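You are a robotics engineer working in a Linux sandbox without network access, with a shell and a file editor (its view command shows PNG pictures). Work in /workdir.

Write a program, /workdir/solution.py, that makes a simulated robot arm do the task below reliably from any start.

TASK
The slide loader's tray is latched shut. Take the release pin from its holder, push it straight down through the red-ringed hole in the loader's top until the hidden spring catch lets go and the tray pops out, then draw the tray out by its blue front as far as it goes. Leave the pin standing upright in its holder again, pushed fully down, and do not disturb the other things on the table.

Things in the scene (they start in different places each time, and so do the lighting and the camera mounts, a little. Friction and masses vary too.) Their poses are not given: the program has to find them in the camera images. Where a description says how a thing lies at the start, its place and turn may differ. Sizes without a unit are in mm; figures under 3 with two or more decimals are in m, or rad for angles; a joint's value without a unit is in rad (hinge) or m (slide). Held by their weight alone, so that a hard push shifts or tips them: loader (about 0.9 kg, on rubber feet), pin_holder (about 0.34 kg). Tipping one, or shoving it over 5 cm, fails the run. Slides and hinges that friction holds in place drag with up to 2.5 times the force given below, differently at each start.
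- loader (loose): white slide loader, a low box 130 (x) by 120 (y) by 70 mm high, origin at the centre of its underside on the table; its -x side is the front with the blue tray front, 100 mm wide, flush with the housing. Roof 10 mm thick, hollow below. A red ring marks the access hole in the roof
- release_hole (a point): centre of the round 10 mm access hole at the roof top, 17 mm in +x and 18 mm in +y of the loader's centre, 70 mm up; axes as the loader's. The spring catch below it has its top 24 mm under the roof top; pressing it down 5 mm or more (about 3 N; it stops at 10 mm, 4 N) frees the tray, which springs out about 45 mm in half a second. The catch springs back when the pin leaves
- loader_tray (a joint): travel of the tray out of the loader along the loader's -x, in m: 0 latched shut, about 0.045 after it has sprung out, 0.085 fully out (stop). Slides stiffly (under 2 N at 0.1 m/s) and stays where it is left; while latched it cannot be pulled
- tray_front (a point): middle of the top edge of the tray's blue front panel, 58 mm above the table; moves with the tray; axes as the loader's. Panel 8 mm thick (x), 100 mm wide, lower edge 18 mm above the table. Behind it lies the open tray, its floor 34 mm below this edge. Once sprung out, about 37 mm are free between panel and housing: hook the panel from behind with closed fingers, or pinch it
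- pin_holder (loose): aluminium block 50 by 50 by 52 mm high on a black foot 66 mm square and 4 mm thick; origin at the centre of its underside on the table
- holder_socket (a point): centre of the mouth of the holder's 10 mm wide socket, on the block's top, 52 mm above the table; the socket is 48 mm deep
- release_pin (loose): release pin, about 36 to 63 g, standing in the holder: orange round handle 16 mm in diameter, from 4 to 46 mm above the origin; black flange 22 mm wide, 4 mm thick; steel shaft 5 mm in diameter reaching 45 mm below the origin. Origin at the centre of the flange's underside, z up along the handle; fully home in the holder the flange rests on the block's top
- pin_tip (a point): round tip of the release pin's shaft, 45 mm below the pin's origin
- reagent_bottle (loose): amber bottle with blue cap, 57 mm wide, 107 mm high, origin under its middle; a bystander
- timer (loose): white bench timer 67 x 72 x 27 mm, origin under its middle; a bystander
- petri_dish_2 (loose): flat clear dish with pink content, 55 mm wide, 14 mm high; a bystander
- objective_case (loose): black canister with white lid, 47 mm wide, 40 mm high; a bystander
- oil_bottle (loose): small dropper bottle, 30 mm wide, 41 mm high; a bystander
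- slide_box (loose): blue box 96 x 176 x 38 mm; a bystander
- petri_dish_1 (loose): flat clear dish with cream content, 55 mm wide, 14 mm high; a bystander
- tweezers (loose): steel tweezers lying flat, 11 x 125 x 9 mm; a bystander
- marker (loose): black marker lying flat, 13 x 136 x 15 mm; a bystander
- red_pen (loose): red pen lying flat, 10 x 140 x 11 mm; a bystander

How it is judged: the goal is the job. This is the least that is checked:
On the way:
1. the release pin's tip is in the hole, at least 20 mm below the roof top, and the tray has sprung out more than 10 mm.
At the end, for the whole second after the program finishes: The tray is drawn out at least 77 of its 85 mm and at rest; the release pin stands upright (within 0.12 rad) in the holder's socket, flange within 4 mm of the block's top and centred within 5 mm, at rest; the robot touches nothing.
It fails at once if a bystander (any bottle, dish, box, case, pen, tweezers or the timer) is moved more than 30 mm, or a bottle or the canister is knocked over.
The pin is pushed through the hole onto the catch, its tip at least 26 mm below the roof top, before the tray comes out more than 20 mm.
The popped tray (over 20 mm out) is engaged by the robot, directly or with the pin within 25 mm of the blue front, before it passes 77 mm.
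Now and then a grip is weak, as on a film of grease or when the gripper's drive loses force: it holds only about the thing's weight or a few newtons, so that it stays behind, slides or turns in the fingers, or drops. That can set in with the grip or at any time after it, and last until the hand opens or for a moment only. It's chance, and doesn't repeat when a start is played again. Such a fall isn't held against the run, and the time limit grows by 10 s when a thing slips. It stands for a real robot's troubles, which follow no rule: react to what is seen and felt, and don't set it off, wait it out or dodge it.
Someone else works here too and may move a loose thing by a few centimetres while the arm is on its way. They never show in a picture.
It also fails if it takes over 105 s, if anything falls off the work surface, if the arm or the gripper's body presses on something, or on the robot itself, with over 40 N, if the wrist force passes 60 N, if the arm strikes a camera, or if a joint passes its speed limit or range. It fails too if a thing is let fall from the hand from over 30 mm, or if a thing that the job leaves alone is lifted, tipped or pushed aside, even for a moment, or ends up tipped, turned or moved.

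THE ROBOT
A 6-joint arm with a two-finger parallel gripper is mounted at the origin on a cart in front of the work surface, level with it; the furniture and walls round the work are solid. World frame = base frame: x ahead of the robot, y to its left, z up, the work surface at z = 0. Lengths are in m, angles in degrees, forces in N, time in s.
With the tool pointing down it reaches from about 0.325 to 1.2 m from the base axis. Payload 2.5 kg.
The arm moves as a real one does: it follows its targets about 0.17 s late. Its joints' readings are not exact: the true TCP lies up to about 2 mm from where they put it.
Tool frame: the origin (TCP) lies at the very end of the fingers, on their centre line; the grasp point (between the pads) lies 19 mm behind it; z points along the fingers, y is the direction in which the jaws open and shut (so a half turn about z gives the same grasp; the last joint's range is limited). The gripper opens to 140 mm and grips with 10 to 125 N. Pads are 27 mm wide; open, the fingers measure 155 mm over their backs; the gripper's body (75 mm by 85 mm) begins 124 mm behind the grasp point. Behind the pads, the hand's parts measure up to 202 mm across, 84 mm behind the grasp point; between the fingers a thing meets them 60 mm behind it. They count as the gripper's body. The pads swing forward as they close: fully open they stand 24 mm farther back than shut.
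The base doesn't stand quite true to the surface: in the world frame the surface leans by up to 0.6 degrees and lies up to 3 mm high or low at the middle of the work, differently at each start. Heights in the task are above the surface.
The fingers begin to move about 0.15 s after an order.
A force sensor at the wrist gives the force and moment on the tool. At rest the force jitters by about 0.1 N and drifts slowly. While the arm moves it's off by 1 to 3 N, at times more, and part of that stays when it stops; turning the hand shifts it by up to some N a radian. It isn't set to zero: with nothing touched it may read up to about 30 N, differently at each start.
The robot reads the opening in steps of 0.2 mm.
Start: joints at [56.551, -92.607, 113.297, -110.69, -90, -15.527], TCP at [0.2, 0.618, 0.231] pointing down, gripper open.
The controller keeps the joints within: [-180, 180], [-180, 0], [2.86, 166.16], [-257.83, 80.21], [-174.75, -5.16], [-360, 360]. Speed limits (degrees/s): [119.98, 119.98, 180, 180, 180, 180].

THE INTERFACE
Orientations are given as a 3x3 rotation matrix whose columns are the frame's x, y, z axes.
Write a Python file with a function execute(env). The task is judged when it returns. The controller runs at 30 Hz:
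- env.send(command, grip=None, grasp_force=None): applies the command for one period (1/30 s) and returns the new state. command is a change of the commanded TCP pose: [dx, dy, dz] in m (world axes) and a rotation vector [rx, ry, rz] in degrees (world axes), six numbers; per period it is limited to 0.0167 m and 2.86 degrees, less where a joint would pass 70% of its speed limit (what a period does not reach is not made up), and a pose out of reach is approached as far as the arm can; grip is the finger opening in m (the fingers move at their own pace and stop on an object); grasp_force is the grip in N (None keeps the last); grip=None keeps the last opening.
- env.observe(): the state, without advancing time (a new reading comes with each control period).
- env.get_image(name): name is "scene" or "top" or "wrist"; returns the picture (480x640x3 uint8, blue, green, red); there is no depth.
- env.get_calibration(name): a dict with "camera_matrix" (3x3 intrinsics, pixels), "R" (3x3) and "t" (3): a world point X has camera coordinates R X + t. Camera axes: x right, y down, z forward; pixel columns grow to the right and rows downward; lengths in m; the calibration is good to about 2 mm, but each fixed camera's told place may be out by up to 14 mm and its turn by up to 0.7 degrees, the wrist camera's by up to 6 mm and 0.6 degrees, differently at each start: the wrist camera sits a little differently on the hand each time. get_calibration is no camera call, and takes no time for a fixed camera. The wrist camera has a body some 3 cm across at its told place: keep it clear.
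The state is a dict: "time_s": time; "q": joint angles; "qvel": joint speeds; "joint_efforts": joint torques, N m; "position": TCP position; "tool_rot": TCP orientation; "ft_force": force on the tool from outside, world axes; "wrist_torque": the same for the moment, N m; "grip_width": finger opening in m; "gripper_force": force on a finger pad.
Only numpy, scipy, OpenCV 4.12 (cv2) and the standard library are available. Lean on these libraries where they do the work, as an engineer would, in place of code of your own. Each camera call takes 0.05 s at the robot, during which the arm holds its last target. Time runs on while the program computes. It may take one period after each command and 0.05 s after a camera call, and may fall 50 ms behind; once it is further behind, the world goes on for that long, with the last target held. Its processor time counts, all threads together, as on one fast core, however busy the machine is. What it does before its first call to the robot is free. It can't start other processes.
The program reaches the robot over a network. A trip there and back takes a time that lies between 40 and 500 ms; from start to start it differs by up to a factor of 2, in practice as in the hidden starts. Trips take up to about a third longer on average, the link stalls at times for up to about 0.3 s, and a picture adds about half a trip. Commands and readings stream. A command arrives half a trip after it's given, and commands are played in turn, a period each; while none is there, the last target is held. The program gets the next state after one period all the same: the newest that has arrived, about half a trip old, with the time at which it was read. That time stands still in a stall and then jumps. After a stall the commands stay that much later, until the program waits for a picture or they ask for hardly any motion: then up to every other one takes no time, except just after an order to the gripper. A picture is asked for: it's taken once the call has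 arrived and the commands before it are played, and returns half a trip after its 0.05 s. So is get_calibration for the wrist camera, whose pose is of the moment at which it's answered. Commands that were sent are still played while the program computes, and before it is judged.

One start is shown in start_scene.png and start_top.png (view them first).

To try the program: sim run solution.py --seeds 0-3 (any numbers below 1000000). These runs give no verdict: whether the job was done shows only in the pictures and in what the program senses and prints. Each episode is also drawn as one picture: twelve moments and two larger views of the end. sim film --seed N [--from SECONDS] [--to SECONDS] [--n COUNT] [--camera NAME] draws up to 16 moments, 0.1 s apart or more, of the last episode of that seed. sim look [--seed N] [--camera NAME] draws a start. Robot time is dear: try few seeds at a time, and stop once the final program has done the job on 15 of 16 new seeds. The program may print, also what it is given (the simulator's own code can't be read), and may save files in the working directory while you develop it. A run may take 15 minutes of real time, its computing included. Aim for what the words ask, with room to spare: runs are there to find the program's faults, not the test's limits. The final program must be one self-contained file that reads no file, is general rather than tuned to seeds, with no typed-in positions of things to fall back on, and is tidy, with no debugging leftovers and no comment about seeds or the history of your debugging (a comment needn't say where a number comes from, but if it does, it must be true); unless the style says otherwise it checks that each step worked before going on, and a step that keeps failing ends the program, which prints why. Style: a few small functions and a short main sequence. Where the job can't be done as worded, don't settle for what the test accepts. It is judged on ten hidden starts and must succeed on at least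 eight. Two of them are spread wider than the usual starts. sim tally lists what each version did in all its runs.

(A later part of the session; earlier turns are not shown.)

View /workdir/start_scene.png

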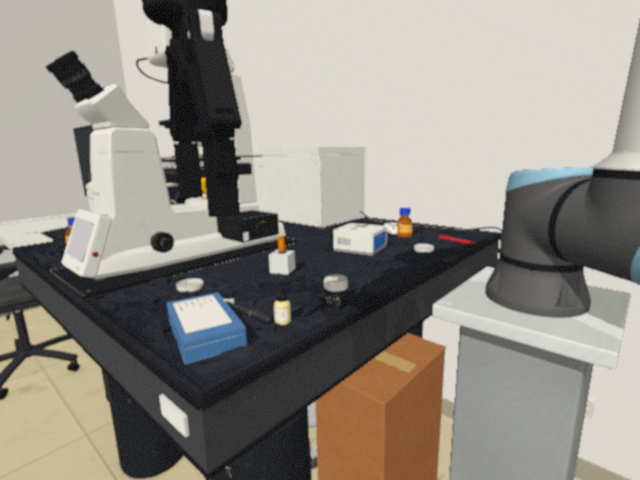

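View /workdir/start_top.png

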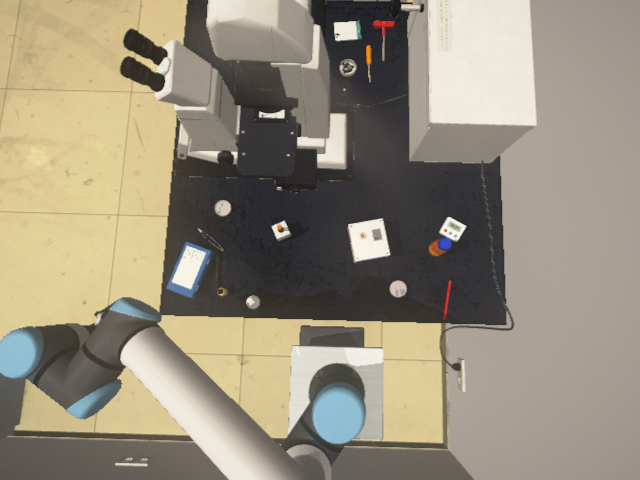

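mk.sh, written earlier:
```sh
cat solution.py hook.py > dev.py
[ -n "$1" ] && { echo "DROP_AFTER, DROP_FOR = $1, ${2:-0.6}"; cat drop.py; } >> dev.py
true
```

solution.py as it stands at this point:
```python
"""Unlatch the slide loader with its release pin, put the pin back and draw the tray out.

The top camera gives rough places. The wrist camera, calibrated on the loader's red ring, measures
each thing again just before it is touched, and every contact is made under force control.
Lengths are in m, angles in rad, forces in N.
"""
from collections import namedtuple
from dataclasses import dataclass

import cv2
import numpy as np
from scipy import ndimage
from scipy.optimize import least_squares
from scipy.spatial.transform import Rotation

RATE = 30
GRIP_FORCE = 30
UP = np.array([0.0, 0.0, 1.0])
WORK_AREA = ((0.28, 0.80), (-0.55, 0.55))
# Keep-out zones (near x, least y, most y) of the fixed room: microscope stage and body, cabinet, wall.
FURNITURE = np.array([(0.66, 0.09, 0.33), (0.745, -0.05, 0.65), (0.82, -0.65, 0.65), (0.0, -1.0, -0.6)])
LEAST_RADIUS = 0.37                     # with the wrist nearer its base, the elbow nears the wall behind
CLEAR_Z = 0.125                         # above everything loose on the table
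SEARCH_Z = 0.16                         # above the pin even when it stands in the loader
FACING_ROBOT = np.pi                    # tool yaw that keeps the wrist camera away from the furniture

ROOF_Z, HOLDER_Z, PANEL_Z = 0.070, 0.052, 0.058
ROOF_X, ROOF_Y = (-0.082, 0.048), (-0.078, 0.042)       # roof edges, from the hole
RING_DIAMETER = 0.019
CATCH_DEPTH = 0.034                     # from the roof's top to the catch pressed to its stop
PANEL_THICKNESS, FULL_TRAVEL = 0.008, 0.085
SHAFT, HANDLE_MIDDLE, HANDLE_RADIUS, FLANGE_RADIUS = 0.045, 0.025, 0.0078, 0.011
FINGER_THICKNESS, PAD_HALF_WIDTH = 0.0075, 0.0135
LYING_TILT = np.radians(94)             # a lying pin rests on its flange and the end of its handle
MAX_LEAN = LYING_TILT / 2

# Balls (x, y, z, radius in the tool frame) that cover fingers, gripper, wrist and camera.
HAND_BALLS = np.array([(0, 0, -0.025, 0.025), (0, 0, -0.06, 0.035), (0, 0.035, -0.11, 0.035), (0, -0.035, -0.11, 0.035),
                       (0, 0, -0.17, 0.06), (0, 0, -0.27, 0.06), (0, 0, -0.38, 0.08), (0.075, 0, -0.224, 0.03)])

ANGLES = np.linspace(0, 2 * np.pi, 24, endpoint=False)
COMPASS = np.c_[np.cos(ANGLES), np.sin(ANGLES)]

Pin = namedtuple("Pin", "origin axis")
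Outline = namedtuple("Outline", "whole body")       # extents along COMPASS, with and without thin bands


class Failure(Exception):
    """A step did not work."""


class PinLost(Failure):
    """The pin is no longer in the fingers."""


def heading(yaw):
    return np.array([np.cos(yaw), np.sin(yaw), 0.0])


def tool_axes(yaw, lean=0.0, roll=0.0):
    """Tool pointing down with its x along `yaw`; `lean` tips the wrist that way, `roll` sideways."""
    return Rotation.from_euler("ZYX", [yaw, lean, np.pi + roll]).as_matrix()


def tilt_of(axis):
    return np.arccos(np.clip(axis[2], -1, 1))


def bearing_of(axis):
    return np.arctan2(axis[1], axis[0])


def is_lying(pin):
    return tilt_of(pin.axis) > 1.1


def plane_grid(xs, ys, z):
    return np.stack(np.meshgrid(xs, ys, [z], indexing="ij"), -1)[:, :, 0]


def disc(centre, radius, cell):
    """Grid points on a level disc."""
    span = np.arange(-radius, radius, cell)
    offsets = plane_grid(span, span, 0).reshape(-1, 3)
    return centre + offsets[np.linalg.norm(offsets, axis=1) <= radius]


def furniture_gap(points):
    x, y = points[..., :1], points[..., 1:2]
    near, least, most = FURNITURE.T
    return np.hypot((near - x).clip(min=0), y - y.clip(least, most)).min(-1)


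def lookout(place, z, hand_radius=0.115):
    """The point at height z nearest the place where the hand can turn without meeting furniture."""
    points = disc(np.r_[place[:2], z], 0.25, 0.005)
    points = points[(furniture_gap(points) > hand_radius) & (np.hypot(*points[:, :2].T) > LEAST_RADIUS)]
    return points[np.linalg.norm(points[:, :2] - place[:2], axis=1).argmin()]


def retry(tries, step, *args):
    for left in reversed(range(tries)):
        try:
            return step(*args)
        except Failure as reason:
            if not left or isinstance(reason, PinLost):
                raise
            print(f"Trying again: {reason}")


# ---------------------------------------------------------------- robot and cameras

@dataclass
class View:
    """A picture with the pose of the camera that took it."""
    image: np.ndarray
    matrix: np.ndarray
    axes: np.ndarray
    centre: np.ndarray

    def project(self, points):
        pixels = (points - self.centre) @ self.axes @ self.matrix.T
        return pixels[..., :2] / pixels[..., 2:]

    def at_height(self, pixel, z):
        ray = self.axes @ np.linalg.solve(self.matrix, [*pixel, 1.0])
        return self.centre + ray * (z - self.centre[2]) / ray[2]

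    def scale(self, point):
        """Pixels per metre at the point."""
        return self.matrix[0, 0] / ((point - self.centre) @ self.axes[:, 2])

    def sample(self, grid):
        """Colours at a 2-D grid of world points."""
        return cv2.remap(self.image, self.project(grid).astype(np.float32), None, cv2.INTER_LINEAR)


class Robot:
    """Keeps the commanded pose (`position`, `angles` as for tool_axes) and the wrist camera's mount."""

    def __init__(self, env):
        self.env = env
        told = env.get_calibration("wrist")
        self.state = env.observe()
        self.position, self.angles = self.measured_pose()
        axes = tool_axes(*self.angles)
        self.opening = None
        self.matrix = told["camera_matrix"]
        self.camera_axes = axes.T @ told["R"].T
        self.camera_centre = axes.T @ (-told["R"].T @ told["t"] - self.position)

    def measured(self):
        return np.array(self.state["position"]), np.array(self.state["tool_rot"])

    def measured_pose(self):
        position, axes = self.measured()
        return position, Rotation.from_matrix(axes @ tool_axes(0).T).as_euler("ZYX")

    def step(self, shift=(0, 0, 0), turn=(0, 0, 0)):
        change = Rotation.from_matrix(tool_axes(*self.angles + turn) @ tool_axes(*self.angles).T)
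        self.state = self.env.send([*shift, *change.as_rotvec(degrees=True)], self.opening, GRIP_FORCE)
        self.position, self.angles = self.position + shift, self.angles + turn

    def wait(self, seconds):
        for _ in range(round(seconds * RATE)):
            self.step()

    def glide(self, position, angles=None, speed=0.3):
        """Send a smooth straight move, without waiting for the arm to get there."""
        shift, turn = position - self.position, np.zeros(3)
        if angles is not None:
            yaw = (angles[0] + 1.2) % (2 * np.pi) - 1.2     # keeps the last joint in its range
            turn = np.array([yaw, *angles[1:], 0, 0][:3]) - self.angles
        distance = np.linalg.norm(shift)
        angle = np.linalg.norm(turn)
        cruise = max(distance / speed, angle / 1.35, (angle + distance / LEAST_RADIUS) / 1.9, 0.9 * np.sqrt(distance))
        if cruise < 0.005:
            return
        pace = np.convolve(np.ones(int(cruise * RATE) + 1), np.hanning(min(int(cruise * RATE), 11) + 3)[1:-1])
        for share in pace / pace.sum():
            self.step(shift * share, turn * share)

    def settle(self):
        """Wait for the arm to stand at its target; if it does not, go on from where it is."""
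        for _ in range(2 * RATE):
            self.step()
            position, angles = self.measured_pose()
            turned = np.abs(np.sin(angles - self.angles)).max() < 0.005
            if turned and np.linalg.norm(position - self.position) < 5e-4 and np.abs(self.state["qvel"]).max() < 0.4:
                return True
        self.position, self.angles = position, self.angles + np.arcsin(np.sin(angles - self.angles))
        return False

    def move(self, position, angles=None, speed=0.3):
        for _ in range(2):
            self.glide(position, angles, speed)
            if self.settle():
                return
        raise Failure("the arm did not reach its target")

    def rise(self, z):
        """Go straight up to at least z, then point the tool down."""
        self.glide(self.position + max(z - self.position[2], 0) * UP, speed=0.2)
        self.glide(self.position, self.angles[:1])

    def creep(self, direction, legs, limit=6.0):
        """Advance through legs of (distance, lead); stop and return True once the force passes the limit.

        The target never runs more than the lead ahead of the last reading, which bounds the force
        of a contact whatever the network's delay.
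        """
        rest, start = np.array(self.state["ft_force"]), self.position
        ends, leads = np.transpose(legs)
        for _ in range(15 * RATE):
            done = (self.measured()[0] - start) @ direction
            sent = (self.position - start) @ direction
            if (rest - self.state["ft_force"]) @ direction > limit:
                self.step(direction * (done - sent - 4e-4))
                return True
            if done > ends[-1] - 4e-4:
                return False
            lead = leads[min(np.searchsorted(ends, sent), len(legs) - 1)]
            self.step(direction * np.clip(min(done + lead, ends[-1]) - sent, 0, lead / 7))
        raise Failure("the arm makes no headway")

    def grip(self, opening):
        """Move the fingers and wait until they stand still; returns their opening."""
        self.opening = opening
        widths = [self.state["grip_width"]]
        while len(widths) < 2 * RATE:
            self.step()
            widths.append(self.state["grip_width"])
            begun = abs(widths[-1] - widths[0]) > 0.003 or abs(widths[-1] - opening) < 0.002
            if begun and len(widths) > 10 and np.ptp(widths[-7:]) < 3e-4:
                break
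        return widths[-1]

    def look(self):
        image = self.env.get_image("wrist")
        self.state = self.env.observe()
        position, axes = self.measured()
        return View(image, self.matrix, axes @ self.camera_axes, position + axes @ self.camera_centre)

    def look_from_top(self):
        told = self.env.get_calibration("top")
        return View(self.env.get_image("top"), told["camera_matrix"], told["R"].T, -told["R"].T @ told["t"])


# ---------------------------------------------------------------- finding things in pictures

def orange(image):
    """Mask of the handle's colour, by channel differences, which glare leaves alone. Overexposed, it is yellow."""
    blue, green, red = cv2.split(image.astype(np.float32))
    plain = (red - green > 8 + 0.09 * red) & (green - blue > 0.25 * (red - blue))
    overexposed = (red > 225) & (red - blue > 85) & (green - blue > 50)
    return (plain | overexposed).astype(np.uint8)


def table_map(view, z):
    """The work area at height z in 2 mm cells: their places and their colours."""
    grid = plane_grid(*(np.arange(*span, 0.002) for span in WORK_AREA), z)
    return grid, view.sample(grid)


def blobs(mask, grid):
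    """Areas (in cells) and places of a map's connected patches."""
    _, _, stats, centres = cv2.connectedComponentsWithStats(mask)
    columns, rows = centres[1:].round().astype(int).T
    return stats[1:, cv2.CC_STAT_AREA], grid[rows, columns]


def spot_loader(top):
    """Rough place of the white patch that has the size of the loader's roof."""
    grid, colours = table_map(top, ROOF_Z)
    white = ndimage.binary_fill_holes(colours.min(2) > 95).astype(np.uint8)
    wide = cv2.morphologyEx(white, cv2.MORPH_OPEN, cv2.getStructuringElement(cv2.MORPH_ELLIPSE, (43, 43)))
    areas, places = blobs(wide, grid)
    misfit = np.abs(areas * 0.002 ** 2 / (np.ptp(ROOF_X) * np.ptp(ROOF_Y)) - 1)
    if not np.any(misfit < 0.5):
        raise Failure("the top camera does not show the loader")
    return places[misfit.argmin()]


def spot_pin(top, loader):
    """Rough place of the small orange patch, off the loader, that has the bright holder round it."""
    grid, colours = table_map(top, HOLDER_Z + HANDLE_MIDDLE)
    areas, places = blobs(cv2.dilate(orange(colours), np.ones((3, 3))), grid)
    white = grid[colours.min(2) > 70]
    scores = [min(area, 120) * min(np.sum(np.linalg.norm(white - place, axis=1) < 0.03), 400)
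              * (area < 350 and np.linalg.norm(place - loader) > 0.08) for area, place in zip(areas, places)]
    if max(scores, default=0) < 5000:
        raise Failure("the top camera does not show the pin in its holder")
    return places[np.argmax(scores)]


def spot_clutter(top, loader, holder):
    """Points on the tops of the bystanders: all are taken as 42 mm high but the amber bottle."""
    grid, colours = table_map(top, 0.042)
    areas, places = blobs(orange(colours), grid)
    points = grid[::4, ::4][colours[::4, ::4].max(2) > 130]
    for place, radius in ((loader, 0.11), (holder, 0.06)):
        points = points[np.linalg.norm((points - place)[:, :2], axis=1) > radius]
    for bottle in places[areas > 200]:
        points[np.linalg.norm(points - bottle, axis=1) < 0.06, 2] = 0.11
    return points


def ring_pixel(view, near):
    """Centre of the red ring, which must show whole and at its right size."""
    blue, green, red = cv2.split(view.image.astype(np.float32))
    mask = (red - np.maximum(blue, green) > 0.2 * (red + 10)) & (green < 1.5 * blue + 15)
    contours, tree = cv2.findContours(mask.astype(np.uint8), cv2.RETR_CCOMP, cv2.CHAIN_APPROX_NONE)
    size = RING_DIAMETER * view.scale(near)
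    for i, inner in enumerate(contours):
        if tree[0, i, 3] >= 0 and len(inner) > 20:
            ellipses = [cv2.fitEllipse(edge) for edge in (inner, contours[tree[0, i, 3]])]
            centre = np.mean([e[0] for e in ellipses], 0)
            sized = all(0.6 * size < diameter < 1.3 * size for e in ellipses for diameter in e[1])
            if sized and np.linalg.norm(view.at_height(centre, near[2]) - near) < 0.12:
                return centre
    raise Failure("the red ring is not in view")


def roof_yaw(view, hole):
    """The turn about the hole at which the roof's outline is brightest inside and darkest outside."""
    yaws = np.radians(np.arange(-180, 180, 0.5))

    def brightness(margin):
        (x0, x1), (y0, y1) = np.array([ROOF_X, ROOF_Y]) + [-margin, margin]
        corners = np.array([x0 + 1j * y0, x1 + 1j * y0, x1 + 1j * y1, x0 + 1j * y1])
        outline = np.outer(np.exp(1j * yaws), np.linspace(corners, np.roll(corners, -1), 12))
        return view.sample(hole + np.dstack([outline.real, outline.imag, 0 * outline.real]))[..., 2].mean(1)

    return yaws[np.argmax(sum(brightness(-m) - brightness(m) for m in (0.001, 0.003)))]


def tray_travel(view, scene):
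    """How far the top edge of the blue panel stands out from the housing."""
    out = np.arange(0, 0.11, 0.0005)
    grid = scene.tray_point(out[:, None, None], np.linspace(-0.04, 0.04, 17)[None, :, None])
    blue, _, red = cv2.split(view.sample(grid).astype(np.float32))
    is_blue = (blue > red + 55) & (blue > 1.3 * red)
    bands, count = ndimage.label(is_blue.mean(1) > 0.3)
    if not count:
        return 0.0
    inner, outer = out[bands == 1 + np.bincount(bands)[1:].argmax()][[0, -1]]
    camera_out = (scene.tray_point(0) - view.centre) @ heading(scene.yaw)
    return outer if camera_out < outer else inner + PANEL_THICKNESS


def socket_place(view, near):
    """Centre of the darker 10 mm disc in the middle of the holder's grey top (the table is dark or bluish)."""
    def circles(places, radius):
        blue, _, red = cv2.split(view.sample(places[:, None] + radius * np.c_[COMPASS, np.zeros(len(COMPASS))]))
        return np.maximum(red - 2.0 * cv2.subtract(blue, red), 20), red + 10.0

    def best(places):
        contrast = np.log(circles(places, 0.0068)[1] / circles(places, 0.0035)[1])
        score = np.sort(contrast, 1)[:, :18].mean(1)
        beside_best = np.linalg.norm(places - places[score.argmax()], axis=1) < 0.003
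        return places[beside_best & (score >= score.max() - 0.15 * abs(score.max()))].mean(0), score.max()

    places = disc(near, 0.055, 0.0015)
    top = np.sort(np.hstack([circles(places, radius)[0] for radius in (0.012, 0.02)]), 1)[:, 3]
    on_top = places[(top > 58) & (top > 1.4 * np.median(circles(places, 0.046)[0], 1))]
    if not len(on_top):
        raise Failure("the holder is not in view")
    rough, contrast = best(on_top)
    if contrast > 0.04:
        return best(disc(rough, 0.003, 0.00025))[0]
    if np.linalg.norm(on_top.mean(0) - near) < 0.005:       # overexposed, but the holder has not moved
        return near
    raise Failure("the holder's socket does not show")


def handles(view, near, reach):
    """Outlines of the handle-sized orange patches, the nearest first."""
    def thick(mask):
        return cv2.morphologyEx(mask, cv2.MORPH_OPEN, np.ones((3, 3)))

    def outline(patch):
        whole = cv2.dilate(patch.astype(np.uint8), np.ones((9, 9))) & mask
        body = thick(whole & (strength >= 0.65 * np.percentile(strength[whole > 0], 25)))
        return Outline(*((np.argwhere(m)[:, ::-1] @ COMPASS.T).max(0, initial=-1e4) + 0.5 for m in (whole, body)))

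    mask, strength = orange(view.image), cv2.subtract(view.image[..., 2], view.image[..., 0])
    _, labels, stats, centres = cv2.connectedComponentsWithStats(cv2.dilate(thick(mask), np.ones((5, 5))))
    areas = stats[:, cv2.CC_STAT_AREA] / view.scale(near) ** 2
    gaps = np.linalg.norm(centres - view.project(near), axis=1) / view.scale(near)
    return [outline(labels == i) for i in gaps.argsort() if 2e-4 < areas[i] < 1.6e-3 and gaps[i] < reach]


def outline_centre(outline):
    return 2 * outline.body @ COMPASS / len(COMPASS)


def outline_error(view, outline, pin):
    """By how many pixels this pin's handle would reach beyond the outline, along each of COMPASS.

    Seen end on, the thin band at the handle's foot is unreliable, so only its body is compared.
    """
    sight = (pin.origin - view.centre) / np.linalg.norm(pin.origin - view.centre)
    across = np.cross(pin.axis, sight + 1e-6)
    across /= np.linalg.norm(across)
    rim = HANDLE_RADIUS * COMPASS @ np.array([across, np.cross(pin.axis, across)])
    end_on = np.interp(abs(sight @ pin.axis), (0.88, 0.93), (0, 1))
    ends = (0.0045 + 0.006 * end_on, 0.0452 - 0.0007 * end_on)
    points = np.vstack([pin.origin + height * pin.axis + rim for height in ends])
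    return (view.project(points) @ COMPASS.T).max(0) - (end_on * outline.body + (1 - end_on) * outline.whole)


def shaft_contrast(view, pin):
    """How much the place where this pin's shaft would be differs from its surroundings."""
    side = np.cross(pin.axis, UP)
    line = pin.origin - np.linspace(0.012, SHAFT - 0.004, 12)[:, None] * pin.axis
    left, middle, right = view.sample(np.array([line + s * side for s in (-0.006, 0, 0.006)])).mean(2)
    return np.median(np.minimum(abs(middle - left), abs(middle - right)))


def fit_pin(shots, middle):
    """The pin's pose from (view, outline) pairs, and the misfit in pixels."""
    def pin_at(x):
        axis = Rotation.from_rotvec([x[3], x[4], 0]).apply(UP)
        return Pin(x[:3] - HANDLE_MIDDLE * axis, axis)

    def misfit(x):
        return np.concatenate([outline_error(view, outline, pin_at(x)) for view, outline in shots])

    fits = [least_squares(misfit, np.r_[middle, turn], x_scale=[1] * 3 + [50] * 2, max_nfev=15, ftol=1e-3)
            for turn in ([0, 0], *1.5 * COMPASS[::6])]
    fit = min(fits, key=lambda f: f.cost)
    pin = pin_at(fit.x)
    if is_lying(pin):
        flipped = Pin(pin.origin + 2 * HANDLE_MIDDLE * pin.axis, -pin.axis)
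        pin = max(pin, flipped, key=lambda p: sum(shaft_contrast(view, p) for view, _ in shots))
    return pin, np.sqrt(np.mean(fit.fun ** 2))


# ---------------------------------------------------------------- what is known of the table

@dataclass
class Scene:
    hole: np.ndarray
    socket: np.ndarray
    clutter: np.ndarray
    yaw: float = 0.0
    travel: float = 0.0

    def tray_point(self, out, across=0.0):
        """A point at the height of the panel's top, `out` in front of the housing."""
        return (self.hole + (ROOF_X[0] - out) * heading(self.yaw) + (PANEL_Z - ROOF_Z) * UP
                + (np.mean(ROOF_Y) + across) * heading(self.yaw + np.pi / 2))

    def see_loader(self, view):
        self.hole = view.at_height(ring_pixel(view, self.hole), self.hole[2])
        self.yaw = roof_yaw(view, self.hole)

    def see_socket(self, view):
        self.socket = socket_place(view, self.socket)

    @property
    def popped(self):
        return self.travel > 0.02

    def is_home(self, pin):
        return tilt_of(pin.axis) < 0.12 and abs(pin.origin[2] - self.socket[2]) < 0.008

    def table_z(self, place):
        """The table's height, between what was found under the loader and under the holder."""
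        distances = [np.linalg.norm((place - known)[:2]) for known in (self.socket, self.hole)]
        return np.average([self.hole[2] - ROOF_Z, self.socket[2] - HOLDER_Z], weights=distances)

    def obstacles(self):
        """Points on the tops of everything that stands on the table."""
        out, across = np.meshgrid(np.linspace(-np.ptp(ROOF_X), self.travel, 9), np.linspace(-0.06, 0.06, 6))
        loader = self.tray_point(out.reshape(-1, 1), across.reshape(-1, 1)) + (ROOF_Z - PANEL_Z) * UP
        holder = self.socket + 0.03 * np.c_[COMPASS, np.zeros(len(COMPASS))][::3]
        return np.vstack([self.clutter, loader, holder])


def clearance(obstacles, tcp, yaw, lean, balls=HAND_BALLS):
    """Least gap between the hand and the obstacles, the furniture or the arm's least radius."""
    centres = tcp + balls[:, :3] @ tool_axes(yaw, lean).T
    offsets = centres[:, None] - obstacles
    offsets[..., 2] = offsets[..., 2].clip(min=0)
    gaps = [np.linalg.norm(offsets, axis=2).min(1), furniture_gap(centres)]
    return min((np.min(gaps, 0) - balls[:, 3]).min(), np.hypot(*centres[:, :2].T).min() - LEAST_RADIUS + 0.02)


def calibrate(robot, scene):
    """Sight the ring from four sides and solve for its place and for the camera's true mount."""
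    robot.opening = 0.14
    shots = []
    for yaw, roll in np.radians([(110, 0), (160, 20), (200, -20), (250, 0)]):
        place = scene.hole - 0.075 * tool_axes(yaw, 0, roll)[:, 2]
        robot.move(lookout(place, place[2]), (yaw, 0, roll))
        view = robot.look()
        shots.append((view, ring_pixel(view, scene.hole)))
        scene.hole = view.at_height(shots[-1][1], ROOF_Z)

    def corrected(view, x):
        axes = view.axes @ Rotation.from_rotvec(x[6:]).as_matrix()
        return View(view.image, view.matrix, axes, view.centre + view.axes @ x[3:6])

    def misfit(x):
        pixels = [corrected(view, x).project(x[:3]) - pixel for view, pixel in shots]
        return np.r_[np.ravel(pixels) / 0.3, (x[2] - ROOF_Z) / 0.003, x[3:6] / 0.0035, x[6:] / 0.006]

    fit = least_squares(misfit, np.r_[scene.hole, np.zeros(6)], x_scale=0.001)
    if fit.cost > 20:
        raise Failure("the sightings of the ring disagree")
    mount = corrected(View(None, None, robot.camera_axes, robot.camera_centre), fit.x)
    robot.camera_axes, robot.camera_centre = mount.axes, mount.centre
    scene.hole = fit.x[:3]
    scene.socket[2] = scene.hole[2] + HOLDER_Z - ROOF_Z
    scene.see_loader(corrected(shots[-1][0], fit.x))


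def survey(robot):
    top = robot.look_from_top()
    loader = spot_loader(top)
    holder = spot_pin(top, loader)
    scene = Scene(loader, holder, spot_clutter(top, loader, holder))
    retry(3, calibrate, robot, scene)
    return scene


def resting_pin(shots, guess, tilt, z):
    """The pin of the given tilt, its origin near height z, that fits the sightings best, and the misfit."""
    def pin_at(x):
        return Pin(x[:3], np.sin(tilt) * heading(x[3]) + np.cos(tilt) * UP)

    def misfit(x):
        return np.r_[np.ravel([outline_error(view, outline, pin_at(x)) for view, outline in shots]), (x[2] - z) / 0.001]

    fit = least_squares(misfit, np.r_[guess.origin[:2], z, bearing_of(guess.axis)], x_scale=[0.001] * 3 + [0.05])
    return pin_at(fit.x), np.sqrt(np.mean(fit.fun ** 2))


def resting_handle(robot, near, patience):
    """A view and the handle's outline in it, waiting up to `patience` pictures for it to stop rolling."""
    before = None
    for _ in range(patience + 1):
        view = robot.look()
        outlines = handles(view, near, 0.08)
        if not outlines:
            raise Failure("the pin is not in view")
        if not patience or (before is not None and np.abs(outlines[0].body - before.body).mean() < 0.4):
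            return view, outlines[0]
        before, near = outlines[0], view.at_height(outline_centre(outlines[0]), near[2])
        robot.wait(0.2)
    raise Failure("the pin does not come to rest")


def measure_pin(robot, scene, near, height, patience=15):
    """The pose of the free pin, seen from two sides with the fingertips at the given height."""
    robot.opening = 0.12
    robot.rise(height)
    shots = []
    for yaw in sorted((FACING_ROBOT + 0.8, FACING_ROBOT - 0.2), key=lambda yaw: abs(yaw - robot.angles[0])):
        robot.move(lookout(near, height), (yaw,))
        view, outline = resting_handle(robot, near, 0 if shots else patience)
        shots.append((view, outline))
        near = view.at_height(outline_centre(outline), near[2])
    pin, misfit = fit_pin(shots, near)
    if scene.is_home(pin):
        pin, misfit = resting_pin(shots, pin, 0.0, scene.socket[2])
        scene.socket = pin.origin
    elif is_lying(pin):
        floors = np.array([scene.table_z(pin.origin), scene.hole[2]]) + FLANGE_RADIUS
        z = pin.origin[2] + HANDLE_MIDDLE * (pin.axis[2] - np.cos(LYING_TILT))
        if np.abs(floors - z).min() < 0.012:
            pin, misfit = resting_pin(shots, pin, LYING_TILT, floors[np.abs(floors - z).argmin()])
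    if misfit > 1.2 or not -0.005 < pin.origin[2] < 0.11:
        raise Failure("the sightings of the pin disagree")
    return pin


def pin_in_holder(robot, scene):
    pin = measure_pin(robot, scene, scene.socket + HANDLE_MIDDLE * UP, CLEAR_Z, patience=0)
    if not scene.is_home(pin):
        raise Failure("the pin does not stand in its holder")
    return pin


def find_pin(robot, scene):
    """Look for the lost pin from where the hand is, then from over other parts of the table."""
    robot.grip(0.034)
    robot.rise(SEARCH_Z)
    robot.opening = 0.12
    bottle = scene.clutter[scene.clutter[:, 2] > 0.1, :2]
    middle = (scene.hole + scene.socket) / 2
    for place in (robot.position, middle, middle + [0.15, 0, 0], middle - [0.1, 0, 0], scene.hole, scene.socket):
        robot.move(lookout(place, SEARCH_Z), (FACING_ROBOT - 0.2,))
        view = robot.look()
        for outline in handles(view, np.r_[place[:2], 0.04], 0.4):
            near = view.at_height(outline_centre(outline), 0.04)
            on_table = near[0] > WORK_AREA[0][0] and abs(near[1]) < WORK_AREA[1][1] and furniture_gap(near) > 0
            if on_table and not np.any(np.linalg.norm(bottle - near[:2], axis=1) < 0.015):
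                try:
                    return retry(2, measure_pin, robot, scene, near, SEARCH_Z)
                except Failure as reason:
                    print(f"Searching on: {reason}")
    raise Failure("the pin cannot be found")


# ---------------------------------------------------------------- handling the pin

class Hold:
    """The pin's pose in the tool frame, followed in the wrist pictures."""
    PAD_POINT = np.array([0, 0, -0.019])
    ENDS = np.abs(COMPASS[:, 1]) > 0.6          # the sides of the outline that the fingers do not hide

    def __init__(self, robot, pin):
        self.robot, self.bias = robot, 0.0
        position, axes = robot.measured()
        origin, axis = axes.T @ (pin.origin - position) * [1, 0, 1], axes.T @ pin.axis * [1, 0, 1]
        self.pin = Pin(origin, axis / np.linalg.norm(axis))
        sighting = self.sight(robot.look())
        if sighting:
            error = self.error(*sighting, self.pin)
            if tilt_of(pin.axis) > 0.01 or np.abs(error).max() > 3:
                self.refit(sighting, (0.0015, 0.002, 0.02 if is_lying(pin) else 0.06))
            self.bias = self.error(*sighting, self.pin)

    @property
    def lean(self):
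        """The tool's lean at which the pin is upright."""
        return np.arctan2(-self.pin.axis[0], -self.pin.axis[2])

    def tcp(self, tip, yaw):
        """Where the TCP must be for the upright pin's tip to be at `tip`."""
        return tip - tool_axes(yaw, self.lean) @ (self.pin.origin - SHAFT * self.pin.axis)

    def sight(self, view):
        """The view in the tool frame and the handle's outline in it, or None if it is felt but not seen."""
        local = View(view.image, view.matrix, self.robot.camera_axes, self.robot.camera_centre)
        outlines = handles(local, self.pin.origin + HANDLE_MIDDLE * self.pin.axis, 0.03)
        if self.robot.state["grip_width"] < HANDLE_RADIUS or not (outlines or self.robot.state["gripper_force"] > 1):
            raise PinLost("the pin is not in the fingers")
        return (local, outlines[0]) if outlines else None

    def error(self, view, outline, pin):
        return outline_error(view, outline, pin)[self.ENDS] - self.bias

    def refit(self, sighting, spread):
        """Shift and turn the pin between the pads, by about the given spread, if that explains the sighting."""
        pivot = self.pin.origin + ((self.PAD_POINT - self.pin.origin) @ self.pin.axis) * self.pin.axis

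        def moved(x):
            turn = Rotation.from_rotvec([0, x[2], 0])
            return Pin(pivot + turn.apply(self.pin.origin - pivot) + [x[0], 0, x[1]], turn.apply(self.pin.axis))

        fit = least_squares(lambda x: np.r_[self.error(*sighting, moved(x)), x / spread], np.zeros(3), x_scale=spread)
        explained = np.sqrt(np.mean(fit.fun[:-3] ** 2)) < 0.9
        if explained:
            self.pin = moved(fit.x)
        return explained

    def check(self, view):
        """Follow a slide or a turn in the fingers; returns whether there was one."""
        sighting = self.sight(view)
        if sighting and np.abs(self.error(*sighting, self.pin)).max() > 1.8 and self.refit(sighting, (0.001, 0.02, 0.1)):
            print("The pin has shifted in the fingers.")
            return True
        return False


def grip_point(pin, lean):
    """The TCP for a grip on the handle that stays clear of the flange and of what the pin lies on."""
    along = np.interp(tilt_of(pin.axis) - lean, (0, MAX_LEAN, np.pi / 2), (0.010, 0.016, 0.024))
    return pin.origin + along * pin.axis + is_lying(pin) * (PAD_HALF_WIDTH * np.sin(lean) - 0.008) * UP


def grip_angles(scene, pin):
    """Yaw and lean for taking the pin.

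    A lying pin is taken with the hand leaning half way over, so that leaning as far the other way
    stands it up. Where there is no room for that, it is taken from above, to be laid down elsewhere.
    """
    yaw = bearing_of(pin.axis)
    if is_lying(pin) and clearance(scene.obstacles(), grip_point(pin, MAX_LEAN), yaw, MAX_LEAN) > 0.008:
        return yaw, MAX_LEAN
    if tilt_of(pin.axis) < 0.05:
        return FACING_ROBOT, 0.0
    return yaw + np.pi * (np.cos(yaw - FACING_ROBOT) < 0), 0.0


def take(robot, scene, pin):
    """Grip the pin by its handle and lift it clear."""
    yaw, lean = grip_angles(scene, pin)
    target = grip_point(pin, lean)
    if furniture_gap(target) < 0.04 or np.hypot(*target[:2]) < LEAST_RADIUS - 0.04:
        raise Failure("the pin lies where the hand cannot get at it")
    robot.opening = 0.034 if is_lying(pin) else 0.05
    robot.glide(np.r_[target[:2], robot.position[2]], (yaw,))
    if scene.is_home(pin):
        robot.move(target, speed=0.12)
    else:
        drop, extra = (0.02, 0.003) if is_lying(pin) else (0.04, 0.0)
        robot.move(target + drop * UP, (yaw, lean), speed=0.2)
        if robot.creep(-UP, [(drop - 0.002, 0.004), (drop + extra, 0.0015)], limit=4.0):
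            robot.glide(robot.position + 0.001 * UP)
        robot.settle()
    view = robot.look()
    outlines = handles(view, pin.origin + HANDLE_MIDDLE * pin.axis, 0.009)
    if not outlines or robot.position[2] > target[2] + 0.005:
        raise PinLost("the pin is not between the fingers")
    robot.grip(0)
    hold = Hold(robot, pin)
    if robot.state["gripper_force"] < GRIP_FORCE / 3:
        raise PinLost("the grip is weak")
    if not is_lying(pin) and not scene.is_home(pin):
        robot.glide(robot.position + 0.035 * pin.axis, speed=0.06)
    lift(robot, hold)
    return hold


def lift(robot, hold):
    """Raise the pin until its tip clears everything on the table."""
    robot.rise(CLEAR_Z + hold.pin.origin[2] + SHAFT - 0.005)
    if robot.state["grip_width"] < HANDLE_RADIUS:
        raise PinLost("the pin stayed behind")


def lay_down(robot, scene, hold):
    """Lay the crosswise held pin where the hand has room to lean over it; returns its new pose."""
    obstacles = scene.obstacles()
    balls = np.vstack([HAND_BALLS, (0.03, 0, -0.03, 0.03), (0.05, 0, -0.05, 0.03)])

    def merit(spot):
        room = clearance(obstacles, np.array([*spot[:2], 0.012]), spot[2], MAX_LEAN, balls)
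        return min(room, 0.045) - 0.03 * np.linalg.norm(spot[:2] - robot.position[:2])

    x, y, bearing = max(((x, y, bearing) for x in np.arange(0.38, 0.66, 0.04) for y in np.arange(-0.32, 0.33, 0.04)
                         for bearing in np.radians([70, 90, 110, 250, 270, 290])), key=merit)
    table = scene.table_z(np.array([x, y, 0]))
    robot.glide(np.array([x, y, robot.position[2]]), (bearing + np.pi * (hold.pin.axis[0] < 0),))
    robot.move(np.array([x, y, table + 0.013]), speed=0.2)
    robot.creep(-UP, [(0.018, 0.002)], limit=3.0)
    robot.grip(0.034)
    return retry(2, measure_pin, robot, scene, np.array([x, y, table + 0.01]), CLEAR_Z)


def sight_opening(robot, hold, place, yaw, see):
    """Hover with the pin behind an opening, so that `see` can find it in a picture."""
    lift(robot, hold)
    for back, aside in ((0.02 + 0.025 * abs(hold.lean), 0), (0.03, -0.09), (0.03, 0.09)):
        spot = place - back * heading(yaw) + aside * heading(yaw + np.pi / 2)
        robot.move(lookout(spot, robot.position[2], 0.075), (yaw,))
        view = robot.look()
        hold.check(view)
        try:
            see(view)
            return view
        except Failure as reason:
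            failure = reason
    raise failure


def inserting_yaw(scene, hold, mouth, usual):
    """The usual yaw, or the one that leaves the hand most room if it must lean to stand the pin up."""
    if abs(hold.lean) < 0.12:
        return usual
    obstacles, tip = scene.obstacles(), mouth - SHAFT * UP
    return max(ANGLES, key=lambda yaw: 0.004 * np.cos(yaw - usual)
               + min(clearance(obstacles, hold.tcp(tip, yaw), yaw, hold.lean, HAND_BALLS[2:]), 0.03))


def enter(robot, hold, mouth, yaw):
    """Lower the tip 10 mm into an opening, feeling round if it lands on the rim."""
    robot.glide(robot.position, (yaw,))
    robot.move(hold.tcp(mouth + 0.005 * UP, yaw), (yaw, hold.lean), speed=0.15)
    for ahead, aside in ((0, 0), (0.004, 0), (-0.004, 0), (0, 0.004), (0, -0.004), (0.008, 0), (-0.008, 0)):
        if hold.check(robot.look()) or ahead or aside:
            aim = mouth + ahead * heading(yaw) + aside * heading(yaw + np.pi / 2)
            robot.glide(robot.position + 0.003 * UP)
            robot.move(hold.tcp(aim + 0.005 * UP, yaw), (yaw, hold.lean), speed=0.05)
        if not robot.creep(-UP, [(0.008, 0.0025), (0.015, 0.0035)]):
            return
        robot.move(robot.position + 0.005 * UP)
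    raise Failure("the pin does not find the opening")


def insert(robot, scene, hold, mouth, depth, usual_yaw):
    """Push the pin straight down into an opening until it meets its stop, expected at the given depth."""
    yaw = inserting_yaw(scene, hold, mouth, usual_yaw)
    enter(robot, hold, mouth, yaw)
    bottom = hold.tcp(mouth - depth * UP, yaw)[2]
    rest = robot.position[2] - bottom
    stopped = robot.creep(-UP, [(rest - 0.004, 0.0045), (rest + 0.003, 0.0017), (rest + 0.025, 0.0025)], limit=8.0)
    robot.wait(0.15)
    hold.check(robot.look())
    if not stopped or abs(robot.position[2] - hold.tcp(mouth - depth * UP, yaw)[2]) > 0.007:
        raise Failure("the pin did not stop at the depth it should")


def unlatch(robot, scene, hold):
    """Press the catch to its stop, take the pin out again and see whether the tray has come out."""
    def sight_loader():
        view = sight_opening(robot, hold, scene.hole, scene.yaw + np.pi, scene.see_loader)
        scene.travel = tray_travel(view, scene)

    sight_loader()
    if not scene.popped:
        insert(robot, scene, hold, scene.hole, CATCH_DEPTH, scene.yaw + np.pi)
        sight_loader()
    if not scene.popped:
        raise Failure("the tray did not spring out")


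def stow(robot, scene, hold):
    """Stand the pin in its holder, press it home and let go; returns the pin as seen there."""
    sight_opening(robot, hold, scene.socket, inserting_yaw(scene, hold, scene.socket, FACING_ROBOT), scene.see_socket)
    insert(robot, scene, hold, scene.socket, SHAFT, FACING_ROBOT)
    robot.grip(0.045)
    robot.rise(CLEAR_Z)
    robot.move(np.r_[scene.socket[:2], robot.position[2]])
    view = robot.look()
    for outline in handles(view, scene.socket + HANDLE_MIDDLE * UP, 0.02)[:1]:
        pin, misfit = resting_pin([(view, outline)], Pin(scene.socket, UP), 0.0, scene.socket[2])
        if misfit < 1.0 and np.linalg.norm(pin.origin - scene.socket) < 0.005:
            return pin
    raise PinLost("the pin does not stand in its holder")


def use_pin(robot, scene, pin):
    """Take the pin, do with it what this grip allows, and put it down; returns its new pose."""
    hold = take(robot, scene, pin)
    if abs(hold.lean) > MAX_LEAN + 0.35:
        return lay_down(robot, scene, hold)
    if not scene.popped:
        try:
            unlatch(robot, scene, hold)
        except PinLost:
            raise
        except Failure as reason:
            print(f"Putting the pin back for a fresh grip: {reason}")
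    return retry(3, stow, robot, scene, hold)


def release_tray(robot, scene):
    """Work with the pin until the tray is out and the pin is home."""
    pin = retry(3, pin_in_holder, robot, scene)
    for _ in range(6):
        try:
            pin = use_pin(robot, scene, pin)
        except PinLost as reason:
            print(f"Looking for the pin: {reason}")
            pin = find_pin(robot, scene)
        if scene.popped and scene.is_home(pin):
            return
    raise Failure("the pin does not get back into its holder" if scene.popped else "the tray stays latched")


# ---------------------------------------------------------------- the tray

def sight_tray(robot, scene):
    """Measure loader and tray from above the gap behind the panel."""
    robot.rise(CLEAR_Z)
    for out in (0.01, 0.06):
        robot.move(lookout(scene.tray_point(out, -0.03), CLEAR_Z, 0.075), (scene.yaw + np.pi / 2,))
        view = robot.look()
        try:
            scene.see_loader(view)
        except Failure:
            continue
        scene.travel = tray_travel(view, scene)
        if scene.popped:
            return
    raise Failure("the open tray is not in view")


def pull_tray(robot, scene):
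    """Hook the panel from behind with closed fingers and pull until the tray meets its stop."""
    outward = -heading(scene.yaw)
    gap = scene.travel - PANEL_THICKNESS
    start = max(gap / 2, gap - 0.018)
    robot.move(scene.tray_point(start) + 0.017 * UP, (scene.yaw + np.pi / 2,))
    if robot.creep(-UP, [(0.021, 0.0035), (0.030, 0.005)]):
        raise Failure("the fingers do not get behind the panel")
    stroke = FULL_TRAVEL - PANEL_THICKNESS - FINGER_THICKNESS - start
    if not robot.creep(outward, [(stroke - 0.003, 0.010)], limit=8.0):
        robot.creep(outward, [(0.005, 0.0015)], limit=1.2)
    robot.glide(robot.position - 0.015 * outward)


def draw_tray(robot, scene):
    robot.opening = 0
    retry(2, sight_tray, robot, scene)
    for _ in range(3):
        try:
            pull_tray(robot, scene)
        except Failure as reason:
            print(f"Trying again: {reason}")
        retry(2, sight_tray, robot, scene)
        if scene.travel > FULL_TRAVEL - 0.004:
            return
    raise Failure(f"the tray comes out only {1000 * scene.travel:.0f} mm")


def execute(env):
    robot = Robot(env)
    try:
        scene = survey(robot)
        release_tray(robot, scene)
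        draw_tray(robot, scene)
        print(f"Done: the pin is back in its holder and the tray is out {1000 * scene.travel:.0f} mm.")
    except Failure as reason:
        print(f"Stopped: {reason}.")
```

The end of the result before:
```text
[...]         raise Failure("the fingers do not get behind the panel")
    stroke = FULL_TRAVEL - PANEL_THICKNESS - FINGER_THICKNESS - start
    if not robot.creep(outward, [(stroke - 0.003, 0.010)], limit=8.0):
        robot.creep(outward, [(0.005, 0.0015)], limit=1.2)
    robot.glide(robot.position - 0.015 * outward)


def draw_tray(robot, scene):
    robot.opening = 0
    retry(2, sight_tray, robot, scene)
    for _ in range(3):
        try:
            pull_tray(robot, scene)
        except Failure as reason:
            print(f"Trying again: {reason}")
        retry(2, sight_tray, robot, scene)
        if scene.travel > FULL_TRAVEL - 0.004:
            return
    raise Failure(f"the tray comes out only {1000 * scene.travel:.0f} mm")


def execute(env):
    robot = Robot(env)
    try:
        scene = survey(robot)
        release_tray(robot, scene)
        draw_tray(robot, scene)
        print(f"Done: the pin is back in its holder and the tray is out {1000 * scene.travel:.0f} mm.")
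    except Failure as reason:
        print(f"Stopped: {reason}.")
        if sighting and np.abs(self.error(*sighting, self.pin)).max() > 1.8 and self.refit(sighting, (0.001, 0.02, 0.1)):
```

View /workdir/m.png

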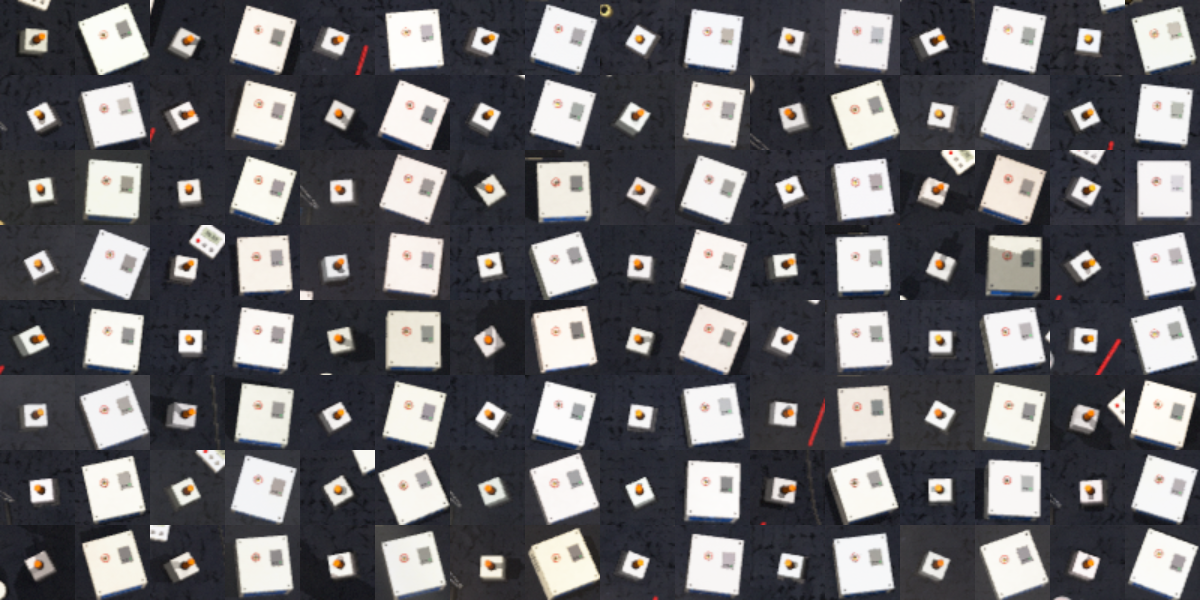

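```bash
cd /workdir; python3 - <<'E'
s=open('solution.py').read()
def rep(a,b):
    global s
    assert s.count(a)==1,a
    s=s.replace(a,b)
def between(a,b,new):
    global s
    i=s.index(a);j=s.index(b,i);s=s[:i]+new+s[j:]
rep("and every contact is made under force control.","and pushes and pulls are guarded by the wrist force.")
rep('stand still; returns their opening."""','stand still."""')
rep("                break\n        return widths[-1]\n","                return\n")
rep('''        if sighting and np.abs(self.error(*sighting, self.pin)).max() > 1.8 and self.refit(sighting, (0.001, 0.02, 0.1)):
''','''        changed = sighting and np.abs(self.error(*sighting, self.pin)).max() > 1.8
        if changed and self.refit(sighting, (0.001, 0.02, 0.1)):
''')
between("def take(","    view = robot.look()\n    outlines = handles(view, pin.origin",'''def feel_down(robot, scene, target, angles, lying):
    """Lower the fingers round a stray pin, guarded from the height of whatever stands close by."""
    obstacles = scene.obstacles()
    tops = obstacles[np.linalg.norm((obstacles - target)[:, :2], axis=1) < 0.05, 2]
    drop = np.max(tops + 0.005 - target[2], initial=0.02 if lying else 0.04)
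    robot.move(target + drop * UP, angles, speed=0.2)
    if robot.creep(-UP, [(drop - 0.002, 0.004), (drop + 0.003 * lying, 0.0015)], limit=4.0):
        robot.glide(robot.position + 0.001 * UP)
    robot.settle()


def take(robot, scene, pin):
    """Grip the pin by its handle and lift it clear."""
    yaw, lean = grip_angles(scene, pin)
    target = grip_point(pin, lean)
    if furniture_gap(target) < 0.04 or np.hypot(*target[:2]) < LEAST_RADIUS - 0.04:
        raise Failure("the pin lies where the hand cannot get at it")
    robot.opening = 0.034 if is_lying(pin) else 0.05
    robot.glide(np.r_[target[:2], robot.position[2]], (yaw,))
    if scene.is_home(pin):
        robot.move(target, speed=0.12)
    else:
        feel_down(robot, scene, target, (yaw, lean), is_lying(pin))
''')
rep('''    return retry(2, measure_pin, robot, scene, np.array([x, y, table + 0.01]), CLEAR_Z)
''','''    try:
        return measure_pin(robot, scene, np.array([x, y, table + 0.01]), CLEAR_Z)
    except Failure as reason:
        raise PinLost(reason)
''')
rep("def draw_tray(robot, scene):\n",'def draw_tray(robot, scene):\n    """Pull until the tray is seen to be fully out."""\n')
rep("def survey(robot):\n",'def survey(robot):\n    """Find loader, holder and bystanders, and calibrate the wrist camera."""\n')
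rep("def retry(tries, step, *args):\n",'def retry(tries, step, *args):\n    """Repeat a step that fails; a lost pin is left to the caller."""\n')
open('solution.py','w').write(s)
E
sh mk.sh; sim run dev.py --seeds 135; sim run dev.py --seeds 23;  sim run dev.py --seeds 129
```

```text
seed 135: ran (56.88 s, 0.07 s of it while the program computed)
  peaks (forces smoothed over 0.04 s; joint_speed as a share of its limit): {'wrist_N': 19.57, 'joint_speed': 0.47}
  printed:
    Done: the pin is back in its holder and the tray is out 84 mm.
    dump b6ba
seed 135 drawn, picture: /workdir/pics/film_31_135.png
1 run
seed 23: ran (49.37 s, 0.07 s of it while the program computed)
  peaks (forces smoothed over 0.04 s; joint_speed as a share of its limit): {'wrist_N': 17.18, 'joint_speed': 0.49}; upsets: ['loader was moved 27 mm at 2.8 s']
  printed:
    Done: the pin is back in its holder and the tray is out 90 mm.
    dump 4c13
seed 23 drawn, picture: /workdir/pics/film_32_23.png
1 run
seed 129: ran (49.12 s, 0.08 s of it while the program computed)
  peaks (forces smoothed over 0.04 s; joint_speed as a share of its limit): {'wrist_N': 16.73, 'joint_speed': 0.51}
  printed:
    Done: the pin is back in its holder and the tray is out 83 mm.
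    dump 43c7
seed 129 drawn, picture: /workdir/pics/film_33_129.png
1 run
```

```bash
cd /workdir; python3 - <<'E'
import pickle,cv2,numpy as np
from solution import *
T=[]
for f in ('b6ba','4c13','43c7'):
    V,L=pickle.load(open(f'd/{f}.pkl','rb'))
    for i in (6,9,13,-2,-1):
        c=V[i][1]['image'][60:360,150:530].copy();cv2.drawContours(c,cv2.findContours(orange(c),cv2.RETR_LIST,1)[0],-1,(0,255,0),1);T.append(c)
    print(f,L[(L[:,0]>L[-1,0]-5.5)][::9][:12,[0,1,2,7,8,11]].round(4).tolist())
cv2.imwrite('m.png',np.vstack([np.hstack(T[i:i+5]) for i in (0,5,10)]))
E
```

View /workdir/m.png

```text
b6ba [[49.775, 0.5527, -0.2517, -10.1269, -2.483, 0.0], [50.075, 0.5527, -0.2516, -10.3689, -2.3244, 0.0], [50.375, 0.5528, -0.2516, -9.9525, -2.4178, 0.0], [50.6667, 0.5477, -0.2538, -10.1819, -2.3704, 0.0], [50.9667, 0.5398, -0.2571, -8.6433, -2.1234, 0.8619], [51.275, 0.5316, -0.2606, -8.732, -0.2752, 0.8503], [51.5667, 0.5238, -0.2638, -9.1204, 0.0454, 0.8443], [51.8667, 0.5159, -0.2672, -8.9916, -0.3251, 0.844], [52.1667, 0.5089, -0.2702, -9.0329, -0.5804, 0.7357], [52.475, 0.508, -0.2706, -9.2142, -0.4428, 0.6734], [52.7667, 0.5071, -0.2709, -9.4343, -0.5511, 0.6953], [53.0667, 0.506, -0.2714, -9.2813, -0.3534, 0.6976]]
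4c13 [[42.3333, 0.5627, -0.0677, -10.3946, 6.1244, 0.0], [42.6333, 0.5627, -0.0678, -10.323, 6.2884, 0.0], [42.9333, 0.5627, -0.0678, -10.2851, 6.5034, 0.0], [43.2333, 0.5595, -0.0667, -10.1769, 5.7636, 0.0], [43.5333, 0.55, -0.0635, -8.948, 5.6077, 0.5816], [43.8333, 0.5407, -0.0604, -9.2256, 5.1902, 0.5748], [44.1333, 0.5314, -0.0574, -9.4874, 4.7615, 0.5725], [44.4333, 0.5223, -0.0543, -9.8992, 5.0388, 0.5363], [44.7333, 0.5197, -0.0534, -9.8373, 5.4704, 0.3826], [45.025, 0.519, -0.0532, -9.6478, 5.2059, 0.4095], [45.3333, 0.5177, -0.0528, -9.5374, 5.3485, 0.4051], [45.6333, 0.5164, -0.0523, -9.8266, 5.3058, 0.4041]]
43c7 [[42.1, 0.5409, -0.2189, 0.5008, 2.4666, 0.0], [42.4083, 0.5409, -0.2189, 0.7016, 2.5916, 0.0], [42.7, 0.5409, -0.2189, 0.5165, 3.0247, 0.0], [43.0083, 0.5408, -0.2189, 0.7042, 2.8018, 0.0], [43.3083, 0.5382, -0.2198, 0.545, 2.9966, 0.0], [43.6, 0.5286, -0.2229, 2.221, 2.8303, 0.7131], [43.9083, 0.5185, -0.2261, 2.0744, 2.9427, 0.7084], [44.2083, 0.5088, -0.2293, 2.4035, 3.3039, 0.7231], [44.5083, 0.499, -0.2325, 2.0277, 3.2603, 0.7206], [44.8, 0.4945, -0.2339, 1.5613, 3.1395, 0.5263], [45.1083, 0.4937, -0.2341, 1.5298, 2.9435, 0.5463], [45.4, 0.4923, -0.2346, 1.6872, 3.1041, 0.5425]]
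```

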